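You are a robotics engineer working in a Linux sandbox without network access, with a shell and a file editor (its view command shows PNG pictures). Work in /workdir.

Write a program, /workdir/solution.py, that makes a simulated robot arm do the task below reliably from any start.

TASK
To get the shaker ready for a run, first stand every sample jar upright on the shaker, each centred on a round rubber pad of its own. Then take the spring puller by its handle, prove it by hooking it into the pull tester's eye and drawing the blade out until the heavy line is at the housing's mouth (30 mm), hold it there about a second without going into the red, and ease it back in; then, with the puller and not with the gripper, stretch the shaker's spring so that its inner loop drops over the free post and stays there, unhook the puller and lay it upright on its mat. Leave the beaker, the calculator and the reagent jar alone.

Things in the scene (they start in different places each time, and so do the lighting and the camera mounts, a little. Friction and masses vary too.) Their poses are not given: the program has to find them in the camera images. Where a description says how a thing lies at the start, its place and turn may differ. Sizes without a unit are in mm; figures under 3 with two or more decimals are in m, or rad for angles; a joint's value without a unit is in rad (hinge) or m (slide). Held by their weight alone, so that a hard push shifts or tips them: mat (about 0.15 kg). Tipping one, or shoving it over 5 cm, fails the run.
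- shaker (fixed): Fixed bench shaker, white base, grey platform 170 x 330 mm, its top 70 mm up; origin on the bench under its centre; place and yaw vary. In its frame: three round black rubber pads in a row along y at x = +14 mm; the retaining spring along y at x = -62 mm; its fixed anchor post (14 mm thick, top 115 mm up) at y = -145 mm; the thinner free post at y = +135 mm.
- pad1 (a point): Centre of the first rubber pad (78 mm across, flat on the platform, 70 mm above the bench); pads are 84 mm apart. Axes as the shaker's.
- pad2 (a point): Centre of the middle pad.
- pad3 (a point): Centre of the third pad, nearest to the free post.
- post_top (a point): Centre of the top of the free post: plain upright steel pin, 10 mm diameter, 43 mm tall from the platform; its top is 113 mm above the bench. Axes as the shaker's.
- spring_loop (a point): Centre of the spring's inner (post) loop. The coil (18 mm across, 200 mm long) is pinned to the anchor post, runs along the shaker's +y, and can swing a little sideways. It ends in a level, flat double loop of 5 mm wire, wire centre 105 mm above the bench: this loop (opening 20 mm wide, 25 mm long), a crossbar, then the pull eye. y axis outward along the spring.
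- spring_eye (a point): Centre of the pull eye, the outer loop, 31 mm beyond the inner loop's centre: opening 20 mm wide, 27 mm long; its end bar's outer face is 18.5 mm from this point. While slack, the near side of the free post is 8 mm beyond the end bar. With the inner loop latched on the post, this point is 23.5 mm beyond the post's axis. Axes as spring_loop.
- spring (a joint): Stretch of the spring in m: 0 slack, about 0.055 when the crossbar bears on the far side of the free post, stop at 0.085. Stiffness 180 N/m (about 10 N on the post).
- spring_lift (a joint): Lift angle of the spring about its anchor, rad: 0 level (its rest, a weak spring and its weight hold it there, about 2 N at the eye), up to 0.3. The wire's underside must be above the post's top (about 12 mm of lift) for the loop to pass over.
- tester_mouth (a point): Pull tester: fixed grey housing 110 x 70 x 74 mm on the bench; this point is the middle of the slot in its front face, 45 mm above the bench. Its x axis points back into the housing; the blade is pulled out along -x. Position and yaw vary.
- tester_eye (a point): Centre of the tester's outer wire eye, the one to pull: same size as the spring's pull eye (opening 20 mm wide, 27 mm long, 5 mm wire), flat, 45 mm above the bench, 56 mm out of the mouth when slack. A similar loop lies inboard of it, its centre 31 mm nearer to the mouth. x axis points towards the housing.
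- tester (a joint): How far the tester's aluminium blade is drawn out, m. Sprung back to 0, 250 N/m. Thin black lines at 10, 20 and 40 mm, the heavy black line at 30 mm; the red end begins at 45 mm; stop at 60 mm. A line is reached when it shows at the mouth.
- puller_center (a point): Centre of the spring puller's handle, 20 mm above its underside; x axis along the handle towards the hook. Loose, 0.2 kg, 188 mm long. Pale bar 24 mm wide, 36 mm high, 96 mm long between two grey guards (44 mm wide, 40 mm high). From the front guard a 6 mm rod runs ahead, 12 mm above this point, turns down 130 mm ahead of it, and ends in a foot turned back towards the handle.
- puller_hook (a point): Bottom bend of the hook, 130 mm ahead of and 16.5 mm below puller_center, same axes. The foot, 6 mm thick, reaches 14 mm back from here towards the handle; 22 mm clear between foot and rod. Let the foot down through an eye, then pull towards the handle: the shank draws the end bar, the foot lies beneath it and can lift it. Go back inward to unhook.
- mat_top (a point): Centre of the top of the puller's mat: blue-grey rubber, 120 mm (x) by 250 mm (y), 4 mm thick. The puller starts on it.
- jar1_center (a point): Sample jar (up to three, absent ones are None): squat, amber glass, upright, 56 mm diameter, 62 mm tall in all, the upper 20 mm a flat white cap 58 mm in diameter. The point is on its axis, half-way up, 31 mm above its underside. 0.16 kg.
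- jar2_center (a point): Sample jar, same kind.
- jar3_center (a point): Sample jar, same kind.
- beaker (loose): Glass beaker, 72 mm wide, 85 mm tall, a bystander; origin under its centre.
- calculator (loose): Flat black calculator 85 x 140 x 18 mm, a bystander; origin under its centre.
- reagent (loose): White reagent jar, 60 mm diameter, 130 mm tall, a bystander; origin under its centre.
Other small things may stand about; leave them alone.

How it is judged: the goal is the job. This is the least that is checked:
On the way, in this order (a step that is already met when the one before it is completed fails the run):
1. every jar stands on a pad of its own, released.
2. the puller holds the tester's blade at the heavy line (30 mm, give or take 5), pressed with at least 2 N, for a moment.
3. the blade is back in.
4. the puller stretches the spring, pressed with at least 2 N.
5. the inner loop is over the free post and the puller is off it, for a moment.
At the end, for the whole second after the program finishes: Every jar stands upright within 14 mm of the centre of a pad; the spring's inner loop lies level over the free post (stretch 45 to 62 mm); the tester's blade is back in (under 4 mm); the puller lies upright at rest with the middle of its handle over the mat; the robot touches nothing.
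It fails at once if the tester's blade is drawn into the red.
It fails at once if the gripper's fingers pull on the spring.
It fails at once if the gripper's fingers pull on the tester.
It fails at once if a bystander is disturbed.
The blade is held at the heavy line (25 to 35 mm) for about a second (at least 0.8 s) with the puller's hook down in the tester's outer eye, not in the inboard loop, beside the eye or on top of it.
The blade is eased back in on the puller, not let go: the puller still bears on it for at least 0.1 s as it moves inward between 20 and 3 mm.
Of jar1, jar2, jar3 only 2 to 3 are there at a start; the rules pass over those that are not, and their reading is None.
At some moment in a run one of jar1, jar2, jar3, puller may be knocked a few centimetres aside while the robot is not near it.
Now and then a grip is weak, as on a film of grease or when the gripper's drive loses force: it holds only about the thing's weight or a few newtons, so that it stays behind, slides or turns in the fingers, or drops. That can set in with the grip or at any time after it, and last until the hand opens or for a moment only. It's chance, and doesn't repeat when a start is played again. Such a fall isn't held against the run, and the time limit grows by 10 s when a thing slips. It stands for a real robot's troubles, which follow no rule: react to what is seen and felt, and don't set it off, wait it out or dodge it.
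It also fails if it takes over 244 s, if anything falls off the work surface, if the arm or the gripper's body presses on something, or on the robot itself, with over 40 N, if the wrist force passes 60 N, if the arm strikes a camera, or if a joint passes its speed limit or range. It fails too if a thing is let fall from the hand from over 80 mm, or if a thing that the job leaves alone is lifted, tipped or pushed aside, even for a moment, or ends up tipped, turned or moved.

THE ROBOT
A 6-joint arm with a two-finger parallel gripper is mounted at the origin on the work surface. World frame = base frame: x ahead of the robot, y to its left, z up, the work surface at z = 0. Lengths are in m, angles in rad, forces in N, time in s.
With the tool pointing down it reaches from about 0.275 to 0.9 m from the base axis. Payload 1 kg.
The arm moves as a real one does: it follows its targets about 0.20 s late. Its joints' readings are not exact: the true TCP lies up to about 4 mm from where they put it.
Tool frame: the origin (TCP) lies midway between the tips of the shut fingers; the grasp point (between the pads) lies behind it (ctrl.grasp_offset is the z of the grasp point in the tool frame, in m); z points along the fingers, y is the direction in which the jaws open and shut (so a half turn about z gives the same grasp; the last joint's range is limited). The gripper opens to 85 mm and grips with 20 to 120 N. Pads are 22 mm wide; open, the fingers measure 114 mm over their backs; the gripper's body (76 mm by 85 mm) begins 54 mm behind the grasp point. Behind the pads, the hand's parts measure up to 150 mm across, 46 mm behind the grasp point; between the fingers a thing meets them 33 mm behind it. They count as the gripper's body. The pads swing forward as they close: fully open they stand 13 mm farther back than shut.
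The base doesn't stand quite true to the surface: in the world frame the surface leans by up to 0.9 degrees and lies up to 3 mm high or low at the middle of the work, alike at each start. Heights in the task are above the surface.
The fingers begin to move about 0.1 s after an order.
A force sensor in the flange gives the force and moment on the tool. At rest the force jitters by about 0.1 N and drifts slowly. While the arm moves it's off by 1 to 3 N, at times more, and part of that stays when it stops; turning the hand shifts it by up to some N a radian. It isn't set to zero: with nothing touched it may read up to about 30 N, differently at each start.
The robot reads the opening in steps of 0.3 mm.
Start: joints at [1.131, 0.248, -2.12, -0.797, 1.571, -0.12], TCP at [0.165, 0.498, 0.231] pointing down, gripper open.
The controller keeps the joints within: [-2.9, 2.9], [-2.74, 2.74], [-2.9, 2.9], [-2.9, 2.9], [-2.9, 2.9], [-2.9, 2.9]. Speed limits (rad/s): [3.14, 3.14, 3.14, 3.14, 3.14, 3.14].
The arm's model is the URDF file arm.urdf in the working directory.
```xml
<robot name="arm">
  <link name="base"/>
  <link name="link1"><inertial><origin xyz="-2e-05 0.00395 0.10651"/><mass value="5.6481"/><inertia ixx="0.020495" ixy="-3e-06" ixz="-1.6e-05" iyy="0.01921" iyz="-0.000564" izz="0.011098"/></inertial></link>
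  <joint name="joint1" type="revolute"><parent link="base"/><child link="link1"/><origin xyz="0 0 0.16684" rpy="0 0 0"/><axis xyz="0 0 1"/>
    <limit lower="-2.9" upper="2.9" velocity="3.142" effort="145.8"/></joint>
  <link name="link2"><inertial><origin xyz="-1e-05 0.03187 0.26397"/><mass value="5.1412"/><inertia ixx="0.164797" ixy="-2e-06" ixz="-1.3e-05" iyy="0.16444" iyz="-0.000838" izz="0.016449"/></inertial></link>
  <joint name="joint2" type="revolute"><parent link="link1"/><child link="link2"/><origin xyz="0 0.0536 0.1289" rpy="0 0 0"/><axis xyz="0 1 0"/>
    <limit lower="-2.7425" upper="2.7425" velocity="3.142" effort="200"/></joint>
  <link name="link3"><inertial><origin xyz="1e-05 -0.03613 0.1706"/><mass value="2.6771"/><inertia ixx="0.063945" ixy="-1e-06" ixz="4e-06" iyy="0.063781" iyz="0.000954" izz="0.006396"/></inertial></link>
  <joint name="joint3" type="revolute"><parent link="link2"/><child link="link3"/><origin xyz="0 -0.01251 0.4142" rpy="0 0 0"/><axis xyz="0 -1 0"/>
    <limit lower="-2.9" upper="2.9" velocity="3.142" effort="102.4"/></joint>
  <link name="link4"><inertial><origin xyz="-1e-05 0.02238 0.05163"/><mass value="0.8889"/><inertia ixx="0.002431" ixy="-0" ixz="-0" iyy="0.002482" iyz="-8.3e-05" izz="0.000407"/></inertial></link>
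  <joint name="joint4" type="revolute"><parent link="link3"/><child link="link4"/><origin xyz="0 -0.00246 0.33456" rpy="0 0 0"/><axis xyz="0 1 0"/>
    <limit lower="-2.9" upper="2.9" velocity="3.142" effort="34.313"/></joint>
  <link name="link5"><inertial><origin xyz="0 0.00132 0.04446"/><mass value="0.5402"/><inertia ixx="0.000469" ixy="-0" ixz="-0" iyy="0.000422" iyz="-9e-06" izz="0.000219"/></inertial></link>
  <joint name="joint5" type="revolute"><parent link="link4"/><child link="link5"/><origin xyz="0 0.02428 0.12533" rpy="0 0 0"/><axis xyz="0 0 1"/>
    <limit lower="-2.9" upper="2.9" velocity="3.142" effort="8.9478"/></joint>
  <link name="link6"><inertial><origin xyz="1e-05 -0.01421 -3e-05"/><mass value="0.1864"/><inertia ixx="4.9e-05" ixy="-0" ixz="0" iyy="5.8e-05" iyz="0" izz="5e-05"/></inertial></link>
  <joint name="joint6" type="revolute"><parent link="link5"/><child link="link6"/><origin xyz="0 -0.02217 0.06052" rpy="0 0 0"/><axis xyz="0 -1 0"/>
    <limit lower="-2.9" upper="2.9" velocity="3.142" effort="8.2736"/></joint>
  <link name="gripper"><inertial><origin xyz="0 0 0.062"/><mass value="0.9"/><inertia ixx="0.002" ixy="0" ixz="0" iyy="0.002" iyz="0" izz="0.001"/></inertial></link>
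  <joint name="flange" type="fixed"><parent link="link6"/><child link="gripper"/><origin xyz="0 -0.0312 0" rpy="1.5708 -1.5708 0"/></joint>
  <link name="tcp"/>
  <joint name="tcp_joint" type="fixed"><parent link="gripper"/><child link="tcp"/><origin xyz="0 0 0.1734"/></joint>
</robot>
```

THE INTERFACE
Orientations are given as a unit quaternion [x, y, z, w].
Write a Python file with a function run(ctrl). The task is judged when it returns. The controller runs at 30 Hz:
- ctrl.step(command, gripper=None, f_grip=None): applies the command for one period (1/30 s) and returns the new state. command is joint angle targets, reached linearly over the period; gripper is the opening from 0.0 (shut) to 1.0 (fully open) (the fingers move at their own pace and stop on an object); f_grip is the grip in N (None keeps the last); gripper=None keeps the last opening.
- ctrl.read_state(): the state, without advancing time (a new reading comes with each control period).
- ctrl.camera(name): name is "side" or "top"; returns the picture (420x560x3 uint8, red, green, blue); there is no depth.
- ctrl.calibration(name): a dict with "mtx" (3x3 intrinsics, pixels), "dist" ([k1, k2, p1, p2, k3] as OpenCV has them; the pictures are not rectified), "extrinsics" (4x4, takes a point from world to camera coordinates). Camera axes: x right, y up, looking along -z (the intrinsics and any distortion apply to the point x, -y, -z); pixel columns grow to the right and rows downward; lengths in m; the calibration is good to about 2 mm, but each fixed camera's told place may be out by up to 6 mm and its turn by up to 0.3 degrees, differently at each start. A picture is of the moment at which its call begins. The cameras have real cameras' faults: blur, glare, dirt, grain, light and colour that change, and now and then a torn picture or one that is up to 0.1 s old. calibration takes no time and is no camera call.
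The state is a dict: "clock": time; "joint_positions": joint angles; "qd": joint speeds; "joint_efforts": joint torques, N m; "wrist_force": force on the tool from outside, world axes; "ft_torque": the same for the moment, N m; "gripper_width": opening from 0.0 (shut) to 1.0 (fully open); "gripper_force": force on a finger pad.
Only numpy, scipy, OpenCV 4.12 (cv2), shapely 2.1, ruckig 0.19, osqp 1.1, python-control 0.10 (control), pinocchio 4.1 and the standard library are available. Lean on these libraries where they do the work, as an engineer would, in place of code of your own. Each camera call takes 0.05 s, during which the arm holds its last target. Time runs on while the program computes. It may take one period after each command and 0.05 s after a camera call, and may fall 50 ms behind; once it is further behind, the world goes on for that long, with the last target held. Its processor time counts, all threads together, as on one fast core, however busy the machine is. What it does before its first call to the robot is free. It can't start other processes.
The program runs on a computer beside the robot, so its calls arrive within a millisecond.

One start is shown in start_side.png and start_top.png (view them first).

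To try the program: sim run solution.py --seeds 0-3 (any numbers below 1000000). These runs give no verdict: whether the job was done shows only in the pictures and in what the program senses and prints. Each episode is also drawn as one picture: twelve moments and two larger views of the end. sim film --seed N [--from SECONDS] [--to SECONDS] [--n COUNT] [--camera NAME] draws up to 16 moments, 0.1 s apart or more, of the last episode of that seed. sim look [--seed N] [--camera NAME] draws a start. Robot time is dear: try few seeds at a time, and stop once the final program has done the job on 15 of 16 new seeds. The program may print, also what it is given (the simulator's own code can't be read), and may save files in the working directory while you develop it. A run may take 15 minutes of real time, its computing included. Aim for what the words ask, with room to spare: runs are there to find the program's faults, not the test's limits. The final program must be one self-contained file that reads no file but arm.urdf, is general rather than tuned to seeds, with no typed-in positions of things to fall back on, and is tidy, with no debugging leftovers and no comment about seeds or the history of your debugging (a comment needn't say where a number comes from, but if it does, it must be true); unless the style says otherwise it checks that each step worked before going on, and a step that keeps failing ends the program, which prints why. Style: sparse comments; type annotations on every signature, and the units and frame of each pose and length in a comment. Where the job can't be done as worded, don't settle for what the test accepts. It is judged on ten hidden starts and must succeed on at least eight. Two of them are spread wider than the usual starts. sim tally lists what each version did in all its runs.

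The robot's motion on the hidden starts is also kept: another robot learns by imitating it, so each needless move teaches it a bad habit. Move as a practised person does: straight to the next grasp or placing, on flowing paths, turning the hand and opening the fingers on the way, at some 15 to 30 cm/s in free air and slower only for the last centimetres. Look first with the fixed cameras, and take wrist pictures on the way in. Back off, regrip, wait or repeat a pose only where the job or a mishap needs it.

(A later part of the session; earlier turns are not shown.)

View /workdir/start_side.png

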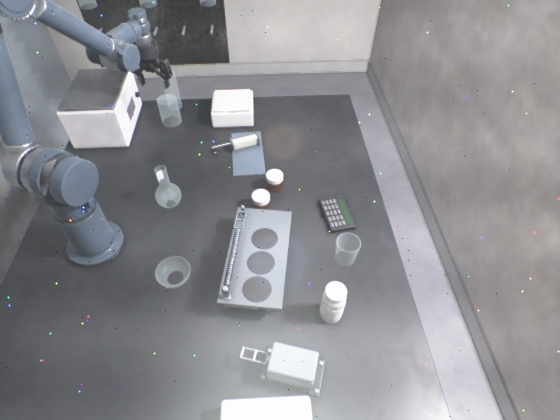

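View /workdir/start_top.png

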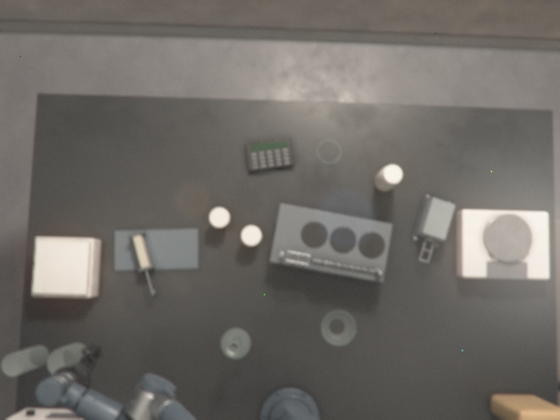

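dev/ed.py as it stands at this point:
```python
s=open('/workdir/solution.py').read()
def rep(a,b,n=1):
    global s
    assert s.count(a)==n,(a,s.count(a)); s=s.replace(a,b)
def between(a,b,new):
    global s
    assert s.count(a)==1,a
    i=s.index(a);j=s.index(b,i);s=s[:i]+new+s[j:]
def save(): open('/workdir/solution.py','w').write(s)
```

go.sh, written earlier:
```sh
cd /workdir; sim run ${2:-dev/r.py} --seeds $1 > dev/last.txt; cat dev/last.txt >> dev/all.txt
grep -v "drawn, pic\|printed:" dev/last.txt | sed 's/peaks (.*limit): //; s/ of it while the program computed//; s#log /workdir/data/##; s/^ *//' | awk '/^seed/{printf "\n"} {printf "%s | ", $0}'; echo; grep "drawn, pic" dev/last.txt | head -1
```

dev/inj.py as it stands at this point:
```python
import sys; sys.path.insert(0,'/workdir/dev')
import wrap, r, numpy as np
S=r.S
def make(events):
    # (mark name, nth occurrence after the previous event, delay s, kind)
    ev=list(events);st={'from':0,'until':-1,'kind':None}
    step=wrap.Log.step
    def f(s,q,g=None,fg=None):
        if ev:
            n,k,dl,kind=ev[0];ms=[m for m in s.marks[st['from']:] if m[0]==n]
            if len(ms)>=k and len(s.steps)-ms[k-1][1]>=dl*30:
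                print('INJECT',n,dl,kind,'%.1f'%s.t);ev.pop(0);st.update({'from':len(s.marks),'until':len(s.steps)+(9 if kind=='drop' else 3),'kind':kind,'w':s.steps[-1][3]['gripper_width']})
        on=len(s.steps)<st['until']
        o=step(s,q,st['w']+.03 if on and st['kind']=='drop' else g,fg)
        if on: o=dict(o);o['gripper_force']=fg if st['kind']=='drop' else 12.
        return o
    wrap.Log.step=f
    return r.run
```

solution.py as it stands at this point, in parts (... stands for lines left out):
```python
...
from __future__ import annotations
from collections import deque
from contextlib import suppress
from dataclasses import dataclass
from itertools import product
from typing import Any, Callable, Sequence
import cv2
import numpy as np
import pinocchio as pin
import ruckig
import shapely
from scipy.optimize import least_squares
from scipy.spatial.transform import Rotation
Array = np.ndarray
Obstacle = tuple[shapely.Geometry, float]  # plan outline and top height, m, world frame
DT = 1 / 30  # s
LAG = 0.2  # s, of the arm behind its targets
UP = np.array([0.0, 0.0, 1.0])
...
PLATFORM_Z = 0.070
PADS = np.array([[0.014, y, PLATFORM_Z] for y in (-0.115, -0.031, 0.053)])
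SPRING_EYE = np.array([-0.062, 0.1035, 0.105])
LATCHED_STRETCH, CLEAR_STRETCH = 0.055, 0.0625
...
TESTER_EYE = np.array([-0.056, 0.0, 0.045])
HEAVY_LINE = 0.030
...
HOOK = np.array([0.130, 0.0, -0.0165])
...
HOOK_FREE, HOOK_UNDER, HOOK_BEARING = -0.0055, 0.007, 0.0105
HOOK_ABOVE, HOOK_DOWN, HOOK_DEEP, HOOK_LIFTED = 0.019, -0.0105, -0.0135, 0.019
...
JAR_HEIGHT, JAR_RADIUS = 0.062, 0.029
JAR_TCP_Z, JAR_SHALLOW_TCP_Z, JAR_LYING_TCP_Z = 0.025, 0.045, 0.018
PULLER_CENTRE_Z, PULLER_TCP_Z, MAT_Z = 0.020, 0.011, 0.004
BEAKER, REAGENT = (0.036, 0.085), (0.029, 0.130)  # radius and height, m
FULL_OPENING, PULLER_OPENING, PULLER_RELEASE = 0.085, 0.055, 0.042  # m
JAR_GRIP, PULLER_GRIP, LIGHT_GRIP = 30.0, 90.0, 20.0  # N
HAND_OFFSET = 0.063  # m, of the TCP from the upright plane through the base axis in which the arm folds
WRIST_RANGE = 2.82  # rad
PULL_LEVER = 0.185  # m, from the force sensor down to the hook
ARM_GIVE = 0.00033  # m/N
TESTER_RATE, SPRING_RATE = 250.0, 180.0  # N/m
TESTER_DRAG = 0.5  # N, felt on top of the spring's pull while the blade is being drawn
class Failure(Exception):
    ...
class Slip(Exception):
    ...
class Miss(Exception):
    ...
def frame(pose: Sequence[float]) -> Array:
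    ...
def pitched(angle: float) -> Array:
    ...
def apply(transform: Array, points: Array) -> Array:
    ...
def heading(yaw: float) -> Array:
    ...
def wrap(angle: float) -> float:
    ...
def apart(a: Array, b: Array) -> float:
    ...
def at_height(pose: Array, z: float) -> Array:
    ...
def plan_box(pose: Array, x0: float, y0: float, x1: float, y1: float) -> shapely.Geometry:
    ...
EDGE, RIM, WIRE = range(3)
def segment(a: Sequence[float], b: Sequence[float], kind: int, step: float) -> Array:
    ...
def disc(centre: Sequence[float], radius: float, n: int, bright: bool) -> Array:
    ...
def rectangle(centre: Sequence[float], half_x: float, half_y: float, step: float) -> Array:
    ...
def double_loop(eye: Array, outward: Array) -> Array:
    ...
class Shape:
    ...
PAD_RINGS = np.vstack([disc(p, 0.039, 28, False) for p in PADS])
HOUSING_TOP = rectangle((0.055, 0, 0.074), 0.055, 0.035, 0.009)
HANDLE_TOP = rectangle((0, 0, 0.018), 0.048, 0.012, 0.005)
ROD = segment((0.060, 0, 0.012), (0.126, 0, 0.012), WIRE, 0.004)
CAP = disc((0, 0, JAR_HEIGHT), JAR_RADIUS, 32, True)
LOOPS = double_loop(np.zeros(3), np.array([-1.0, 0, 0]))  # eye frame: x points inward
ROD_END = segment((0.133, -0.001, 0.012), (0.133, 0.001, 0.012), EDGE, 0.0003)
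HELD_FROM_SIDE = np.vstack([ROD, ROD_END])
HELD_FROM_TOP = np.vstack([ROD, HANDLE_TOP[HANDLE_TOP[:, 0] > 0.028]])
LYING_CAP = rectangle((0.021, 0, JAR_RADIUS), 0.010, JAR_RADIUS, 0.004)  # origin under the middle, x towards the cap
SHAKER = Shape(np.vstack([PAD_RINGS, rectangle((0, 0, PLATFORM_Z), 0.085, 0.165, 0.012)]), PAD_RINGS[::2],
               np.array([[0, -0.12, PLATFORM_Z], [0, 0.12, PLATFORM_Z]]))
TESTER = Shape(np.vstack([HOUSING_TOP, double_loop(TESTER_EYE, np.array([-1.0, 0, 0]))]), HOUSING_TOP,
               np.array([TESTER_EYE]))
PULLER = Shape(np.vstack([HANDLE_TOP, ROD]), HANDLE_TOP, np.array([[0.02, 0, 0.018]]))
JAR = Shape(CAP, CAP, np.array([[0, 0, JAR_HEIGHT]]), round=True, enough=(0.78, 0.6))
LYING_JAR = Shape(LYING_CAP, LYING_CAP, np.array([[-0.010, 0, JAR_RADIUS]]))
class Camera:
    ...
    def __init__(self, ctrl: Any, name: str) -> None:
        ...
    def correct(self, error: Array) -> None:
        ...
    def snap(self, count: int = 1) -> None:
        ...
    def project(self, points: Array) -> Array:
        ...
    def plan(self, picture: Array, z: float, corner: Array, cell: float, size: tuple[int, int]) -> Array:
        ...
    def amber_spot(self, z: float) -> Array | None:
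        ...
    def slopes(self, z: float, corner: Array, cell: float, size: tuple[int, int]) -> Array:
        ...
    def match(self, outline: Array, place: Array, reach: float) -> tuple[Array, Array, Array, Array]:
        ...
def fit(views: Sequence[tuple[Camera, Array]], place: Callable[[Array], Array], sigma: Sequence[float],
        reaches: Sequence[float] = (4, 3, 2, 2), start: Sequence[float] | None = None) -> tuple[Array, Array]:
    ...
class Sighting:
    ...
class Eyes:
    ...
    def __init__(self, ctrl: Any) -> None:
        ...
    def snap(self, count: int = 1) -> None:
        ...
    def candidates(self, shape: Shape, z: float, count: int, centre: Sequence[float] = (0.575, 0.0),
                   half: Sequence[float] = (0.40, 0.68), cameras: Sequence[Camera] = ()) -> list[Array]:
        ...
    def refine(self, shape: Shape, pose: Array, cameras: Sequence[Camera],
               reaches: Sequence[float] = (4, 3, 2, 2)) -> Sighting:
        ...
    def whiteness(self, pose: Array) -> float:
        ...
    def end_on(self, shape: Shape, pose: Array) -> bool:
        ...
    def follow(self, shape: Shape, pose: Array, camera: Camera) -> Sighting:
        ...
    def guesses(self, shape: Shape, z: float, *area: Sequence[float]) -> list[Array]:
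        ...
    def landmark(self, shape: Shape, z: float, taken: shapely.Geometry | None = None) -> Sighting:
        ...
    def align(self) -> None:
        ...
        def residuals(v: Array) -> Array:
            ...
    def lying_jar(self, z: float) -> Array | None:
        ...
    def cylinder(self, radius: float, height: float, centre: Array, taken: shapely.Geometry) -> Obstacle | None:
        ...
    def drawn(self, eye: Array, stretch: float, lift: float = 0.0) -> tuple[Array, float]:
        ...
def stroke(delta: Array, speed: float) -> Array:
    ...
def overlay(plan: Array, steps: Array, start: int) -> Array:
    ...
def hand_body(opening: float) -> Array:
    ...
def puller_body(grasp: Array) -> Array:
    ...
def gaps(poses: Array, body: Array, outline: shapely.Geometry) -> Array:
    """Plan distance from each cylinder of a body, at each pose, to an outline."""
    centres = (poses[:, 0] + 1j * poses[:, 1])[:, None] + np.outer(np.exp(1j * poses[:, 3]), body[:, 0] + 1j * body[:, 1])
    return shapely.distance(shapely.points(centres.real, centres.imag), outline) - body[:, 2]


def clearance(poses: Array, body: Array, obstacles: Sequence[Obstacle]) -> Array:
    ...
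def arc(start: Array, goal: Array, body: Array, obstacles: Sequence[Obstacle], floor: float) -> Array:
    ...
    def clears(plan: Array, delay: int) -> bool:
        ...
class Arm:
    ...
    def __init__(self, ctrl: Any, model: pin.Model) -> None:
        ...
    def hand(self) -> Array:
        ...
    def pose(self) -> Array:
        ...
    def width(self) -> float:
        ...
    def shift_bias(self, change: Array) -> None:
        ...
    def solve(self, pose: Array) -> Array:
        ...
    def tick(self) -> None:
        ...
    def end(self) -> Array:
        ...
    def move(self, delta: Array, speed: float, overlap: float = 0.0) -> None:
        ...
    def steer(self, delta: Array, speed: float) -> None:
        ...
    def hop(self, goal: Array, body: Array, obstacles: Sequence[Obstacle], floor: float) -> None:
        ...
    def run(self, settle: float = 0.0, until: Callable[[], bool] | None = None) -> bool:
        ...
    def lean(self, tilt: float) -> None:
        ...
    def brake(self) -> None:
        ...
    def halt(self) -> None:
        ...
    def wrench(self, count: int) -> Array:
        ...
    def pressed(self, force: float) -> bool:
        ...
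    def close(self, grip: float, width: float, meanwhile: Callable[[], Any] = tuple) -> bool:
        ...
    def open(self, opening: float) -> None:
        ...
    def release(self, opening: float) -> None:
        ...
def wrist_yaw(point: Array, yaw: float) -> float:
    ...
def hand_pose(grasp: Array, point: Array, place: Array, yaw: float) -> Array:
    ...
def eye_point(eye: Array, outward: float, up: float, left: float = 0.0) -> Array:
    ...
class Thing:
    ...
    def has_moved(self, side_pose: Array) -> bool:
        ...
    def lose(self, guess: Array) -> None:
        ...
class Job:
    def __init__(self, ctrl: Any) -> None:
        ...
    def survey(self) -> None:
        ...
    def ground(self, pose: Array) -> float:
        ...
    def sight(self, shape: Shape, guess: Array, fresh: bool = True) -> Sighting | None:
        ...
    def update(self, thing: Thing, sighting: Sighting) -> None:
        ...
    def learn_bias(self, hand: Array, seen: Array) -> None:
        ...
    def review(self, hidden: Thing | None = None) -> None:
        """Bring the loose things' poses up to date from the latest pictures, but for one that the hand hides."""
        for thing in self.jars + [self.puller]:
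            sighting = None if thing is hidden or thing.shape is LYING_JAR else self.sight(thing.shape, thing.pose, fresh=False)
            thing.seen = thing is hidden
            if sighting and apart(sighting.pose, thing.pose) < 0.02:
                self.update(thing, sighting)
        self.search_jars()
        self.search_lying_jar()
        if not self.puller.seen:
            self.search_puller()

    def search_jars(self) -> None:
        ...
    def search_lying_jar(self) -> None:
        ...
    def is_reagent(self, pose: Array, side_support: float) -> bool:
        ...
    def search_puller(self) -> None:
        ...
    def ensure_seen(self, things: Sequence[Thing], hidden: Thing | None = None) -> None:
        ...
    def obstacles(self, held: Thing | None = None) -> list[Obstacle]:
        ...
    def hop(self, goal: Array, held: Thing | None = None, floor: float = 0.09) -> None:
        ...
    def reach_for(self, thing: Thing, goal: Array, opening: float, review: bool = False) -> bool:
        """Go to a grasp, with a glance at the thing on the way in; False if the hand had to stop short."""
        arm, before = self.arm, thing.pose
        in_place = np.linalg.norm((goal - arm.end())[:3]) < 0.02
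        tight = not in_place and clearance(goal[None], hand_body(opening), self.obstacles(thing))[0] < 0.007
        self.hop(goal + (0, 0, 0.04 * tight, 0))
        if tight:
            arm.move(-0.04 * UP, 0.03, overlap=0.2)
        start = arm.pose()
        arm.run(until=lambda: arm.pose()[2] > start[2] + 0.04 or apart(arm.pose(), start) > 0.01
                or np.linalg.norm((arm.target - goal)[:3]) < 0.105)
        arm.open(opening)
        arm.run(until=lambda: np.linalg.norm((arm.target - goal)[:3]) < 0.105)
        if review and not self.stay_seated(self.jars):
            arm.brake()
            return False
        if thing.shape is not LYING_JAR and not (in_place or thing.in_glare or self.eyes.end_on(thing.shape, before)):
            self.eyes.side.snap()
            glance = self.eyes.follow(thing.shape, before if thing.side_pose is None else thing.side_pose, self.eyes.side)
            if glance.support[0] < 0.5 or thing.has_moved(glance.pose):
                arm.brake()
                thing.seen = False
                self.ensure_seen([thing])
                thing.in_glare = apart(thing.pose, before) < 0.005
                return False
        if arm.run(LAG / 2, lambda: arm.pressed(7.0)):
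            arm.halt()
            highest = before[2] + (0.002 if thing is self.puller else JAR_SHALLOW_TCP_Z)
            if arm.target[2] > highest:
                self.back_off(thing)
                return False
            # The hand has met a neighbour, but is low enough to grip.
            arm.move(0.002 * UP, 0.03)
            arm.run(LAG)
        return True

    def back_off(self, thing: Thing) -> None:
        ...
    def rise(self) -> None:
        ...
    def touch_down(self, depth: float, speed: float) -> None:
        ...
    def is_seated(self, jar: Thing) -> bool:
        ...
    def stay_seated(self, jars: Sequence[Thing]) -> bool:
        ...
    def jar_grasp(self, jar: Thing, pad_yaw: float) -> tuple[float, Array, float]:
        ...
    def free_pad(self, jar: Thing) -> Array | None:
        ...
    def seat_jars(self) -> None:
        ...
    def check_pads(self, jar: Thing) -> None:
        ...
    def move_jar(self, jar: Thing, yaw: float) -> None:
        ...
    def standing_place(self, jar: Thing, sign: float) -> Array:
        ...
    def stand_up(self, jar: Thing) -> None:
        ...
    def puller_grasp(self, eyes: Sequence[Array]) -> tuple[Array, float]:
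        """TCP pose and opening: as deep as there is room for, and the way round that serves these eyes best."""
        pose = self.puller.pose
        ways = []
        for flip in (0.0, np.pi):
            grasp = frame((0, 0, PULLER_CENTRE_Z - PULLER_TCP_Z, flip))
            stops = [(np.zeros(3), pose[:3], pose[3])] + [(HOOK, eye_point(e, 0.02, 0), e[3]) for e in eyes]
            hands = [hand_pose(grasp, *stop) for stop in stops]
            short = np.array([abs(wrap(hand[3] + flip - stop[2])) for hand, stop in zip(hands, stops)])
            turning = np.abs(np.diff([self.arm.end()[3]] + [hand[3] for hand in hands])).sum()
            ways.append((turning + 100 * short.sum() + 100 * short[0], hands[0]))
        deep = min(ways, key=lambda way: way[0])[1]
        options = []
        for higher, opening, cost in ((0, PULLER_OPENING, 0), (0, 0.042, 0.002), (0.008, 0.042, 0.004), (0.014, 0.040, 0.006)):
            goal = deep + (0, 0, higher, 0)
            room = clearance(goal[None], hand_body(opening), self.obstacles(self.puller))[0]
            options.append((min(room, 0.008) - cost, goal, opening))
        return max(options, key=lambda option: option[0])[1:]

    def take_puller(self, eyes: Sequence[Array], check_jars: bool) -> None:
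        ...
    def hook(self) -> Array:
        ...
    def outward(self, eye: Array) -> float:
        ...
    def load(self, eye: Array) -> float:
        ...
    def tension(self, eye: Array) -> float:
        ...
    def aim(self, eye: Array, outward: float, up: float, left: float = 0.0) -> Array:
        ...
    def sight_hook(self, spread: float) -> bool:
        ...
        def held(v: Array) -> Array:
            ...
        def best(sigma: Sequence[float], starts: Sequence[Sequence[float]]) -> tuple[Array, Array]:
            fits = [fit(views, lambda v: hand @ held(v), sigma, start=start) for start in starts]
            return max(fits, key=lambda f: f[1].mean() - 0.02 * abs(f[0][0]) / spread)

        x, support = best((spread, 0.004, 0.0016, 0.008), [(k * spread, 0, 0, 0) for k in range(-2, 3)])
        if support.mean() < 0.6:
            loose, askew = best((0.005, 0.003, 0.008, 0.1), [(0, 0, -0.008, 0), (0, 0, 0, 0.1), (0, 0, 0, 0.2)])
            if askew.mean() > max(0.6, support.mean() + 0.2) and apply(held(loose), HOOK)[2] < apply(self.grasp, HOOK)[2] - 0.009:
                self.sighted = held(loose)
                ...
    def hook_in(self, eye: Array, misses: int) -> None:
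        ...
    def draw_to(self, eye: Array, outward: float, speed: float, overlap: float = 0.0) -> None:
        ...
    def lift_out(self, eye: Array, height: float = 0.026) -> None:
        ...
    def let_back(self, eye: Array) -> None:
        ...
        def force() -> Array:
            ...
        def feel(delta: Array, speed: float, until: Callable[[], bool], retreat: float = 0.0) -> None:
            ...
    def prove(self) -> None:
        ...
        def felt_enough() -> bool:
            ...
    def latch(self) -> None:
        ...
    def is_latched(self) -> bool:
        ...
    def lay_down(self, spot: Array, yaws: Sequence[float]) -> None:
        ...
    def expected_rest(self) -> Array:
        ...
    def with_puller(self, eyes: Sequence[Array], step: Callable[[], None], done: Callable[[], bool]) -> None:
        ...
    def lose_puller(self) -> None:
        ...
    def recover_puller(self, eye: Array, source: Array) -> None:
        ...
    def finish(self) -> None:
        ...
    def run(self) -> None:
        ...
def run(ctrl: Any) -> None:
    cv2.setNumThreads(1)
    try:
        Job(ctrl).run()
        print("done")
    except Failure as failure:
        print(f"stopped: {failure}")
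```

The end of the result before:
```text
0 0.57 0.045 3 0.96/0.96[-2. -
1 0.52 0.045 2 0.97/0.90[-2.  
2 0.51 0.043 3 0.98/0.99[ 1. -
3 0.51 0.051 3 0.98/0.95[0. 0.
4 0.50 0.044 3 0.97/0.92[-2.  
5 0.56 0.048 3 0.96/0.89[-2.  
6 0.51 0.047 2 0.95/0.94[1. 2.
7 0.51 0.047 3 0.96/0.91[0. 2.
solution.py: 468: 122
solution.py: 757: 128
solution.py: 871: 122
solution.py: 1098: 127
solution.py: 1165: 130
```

```bash
cd /workdir && cat > dev/e.py <<'EOF'
import sys; sys.path.insert(0,'dev')
from ed import *
rep('''    centres = (poses[:, 0] + 1j * poses[:, 1])[:, None] + np.outer(np.exp(1j * poses[:, 3]), body[:, 0] + 1j * body[:, 1])
''','''    centres = poses[:, :1] + 1j * poses[:, 1:2] + np.outer(np.exp(1j * poses[:, 3]), body[:, 0] + 1j * body[:, 1])
''')
rep('''            sighting = None if thing is hidden or thing.shape is LYING_JAR else self.sight(thing.shape, thing.pose, fresh=False)
            thing.seen = thing is hidden
''','''            thing.seen = thing is hidden
            if thing.seen or thing.shape is LYING_JAR:
                continue
            sighting = self.sight(thing.shape, thing.pose, fresh=False)
''')
rep('''            glance = self.eyes.follow(thing.shape, before if thing.side_pose is None else thing.side_pose, self.eyes.side)
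''','''            expected = before if thing.side_pose is None else thing.side_pose
            glance = self.eyes.follow(thing.shape, expected, self.eyes.side)
''')
rep('''((0, PULLER_OPENING, 0), (0, 0.042, 0.002), (0.008, 0.042, 0.004), (0.014, 0.040, 0.006)):''','''((0, PULLER_OPENING, 0), (0, 0.042, 0.002), (0.008, 0.042, 0.004),
                                      (0.014, 0.040, 0.006)):''')
rep('''            if askew.mean() > max(0.6, support.mean() + 0.2) and apply(held(loose), HOOK)[2] < apply(self.grasp, HOOK)[2] - 0.009:
''','''            sag = (apply(self.grasp, HOOK) - apply(held(loose), HOOK))[2]
            if askew.mean() > max(0.6, support.mean() + 0.2) and sag > 0.009:
''')
rep('''    except Failure as failure:
''','''    except (Failure, Slip) as failure:
''')
save()
s=open('dev/inj.py').read()
s=s.replace("st['w']+.03 if on and st['kind']=='drop' else g","st['w']+.03 if on and st['kind']=='drop' else st['w']+.004 if on and st['kind']=='sag' else g").replace("if on: o=dict","if on and st['kind']!='sag': o=dict")
open('dev/inj.py','w').write(s)
open('dev/i3.py','w').write('''import sys; sys.path.insert(0,'/workdir/dev')
import inj,random
run=inj.make([('latch',1,random.SystemRandom().uniform(0.0,3.2),'sag')])
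''')
EOF
python3 dev/e.py && sh dev/go.sh 48-50 dev/i3.py
```

```text

seed 48: ran (48.0 s, 0.57 s) | {'wrist_N': 13.43, 'joint_speed': 0.46} | 0 survey 3j | 22 take_p bias [4.5 3.3 0. ] yaw 170 | 26 sight_ True [-1.5 -2.7  4. ] | 30 drawn exp 29.9 -> [29.7 -0.1] 0.94 err 1.9 | 36 sight_ True [-1.2 -0.1  3.2] | INJECT latch 2.3228775017970285 sag 39.7 | 40 drawn exp 60.8 -> [59.6  0.1] 0.56 err 1.2 | 47 finish jars off [4.7, 0.7, 1.1] puller off 1.2 | done | r25411140.pkl | 
seed 49: ran (64.91 s, 0.51 s) | {'wrist_N': 12.41, 'joint_speed': 0.45} | 0 survey 3j | 23 take_p bias [3.9 3.3 0. ] yaw 184 | 28 sight_ True [-1.1 -3.3  2.5] | 31 drawn exp 29.7 -> [30.5 -0.1] 0.88 err 1.6 | 37 sight_ True [-2.3  2.1  0.5] | INJECT latch 0.568540388953313 sag 39.5 | puller slipped: the grip weakened | 40.0 recover_puller | 40.0 let_back | 47.5 back_off | 51 take_p bias [4.  2.1 0. ] yaw -17 | 53 sight_ True [-2.5  1.5  0.8] | 57 drawn exp 60.9 -> [61.3  2. ] 0.79 err -0.4 | 64 finish jars off [2.2, 6.2, 3.4] puller off 1.2 | done | r25428342.pkl | 
seed 50: ran (42.28 s, 0.56 s) | {'wrist_N': 18.97, 'joint_speed': 0.46} | 0 survey 2j | 16 take_p bias [-1.5 -1.7  0. ] yaw 18 | 20 sight_ True [-1.1 -1.3  3.5] | 23 drawn exp 30.0 -> [30.1 -0.1] 0.93 err -0.1 | 30 sight_ True [-3.6 -0.5 -1.1] | INJECT latch 2.4582846927603046 sag 34.2 | 35 drawn exp 61.0 -> [59.2  0.3] 0.61 err 1.7 | 41 finish jars off [2.2, 2.5] puller off 0.6 | done | r25406903.pkl | 3 run | 
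seed 48 drawn, picture: /workdir/pics/film_94_48.png
```

```bash
cd /workdir && sed -i "s/st\['w'\]+.004/st['w']+.015/" dev/inj.py && cat > dev/i3.py <<'EOF'
import sys; sys.path.insert(0,'/workdir/dev')
import inj,random
R=random.SystemRandom()
run=inj.make([('prove',1,R.uniform(0.5,3.5),'sag'),('latch',1,R.choice([0.0,R.uniform(1.0,2.0),R.uniform(2.5,3.6)]),'sag')])
EOF
sh dev/go.sh 51-53 dev/i3.py
```

```text

seed 51: ran (93.78 s, 0.75 s) | {'wrist_N': 14.86, 'joint_speed': 0.42} | 0 survey 2j | jar slipped: the grip weakened | 18 take_p bias [-5.8  8.5  0. ] yaw 22 | 23 sight_ True [ 6.2 -3.3  1.2] | 26 drawn exp 29.9 -> [28.9 -0. ] 0.86 err 1.2 | INJECT prove 1.857700210125178 sag 26.5 | puller slipped: the grip weakened | 26.6 recover_puller | 26.6 let_back | 33.5 back_off | 37 take_p bias [-6.1  5.4  0. ] yaw -187 | 38 sight_ True [ 6.6 -0.3 -1.7] | 41 drawn exp 29.8 -> [29. -0.] 0.90 err 1.2 | 48 sight_ True [-3.3  3.9  0. ] | INJECT latch 0.0 sag 49.8 | puller slipped: the grip weakened | 49.9 recover_puller | 49.9 let_back | 54.7 back_off | 58 take_p bias [-5.2  4.1  0. ] yaw 42 | 60 sight_ True [-5.6  2.2  3.1] | 64 drawn exp 60.8 -> [61.1 -0.1] 0.37 err -0.3 | a jar lies on its side | 86.4 back_off | 92 finish jars off [0.2, 3.2] puller off 7.4 | done | r25542873.pkl | 
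seed 52: ran (93.9 s, 0.58 s) | {'wrist_N': 25.68, 'joint_speed': 0.54} | 0 survey 2j | 17 take_p bias [5.2 0.7 0. ] yaw 162 | puller slipped: the grip weakened | 17.5 recover_puller | 20.4 back_off | 23 take_p bias [5.  0.4 0. ] yaw 142 | 27 sight_ True [-2.3 -0.2  0.9] | 31 drawn exp 30.1 -> [29.2 -0.1] 0.84 err 0.9 | INJECT prove 3.2494893612145583 sag 32.5 | puller slipped: the grip weakened | 32.6 recover_puller | 32.6 let_back | 38.2 back_off | 41 take_p bias [5.1 0.5 0. ] yaw -18 | 43 sight_ True [-0.1  0.5 -1. ] | 46 drawn exp 29.8 -> [29.1 -0.1] 0.83 err 1.6 | 52 sight_ True [0.  0.2 0. ] | 57 drawn exp 60.4 -> [59.2  0.7] 0.71 err 1.2 | INJECT latch 2.775337419902512 sag 56.6 | puller slipped: the grip weakened | 56.8 recover_puller | 56.8 let_back | 67.1 back_off | 70 take_p bias [5.6 1.4 0. ] yaw -38 | 72 sight_ True [-0.7 -1.2  1.1] | 77 drawn exp 60.6 -> [58.2  0.8] 0.90 err 2.4 | jar slipped: the grip weakened | 92 finish jars off [0.1, 5.8] puller off 2.5 | done | r25537982.pkl | 
seed 53: ran (78.68 s, 0.59 s) | {'wrist_N': 16.88, 'joint_speed': 0.45} | 0 survey 2j | 16 take_p bias [ 0.8 -0.1  0. ] yaw 189 | 21 sight_ True [-1.2 -3.7  2.2] | 24 drawn exp 29.8 -> [30.5 -0.3] 0.95 err -0.0 | INJECT prove 2.958842797496133 sag 25.4 | puller slipped: the grip weakened | 25.5 recover_puller | 25.5 let_back | 32.0 back_off | 35 take_p bias [ 0.5 -3.8  0. ] yaw -3 | 37 sight_ True [-1.8 -0.3 -1.5] | 40 drawn exp 29.6 -> [30.4 -0.3] 0.93 err -0.2 | 46 sight_ True [0.2 1.1 0.1] | 50 drawn exp 60.6 -> [62.9 -0.4] 0.60 err -2.3 | INJECT latch 2.9572557599105522 sag 50.8 | puller slipped: the grip weakened | 50.9 recover_puller | 50.9 let_back | 61.2 back_off | 64 take_p bias [ 0.9 -2.   0. ] yaw -11 | 67 sight_ True [-2.4 -0.7  1.1] | 71 drawn exp 61.2 -> [58.7  0.4] 0.89 err 2.5 | 77 finish jars off [1.9, 3.0] puller off 1.1 | done | r25520452.pkl | 3 run | 
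seed 51 drawn, picture: /workdir/pics/film_97_51.png
```

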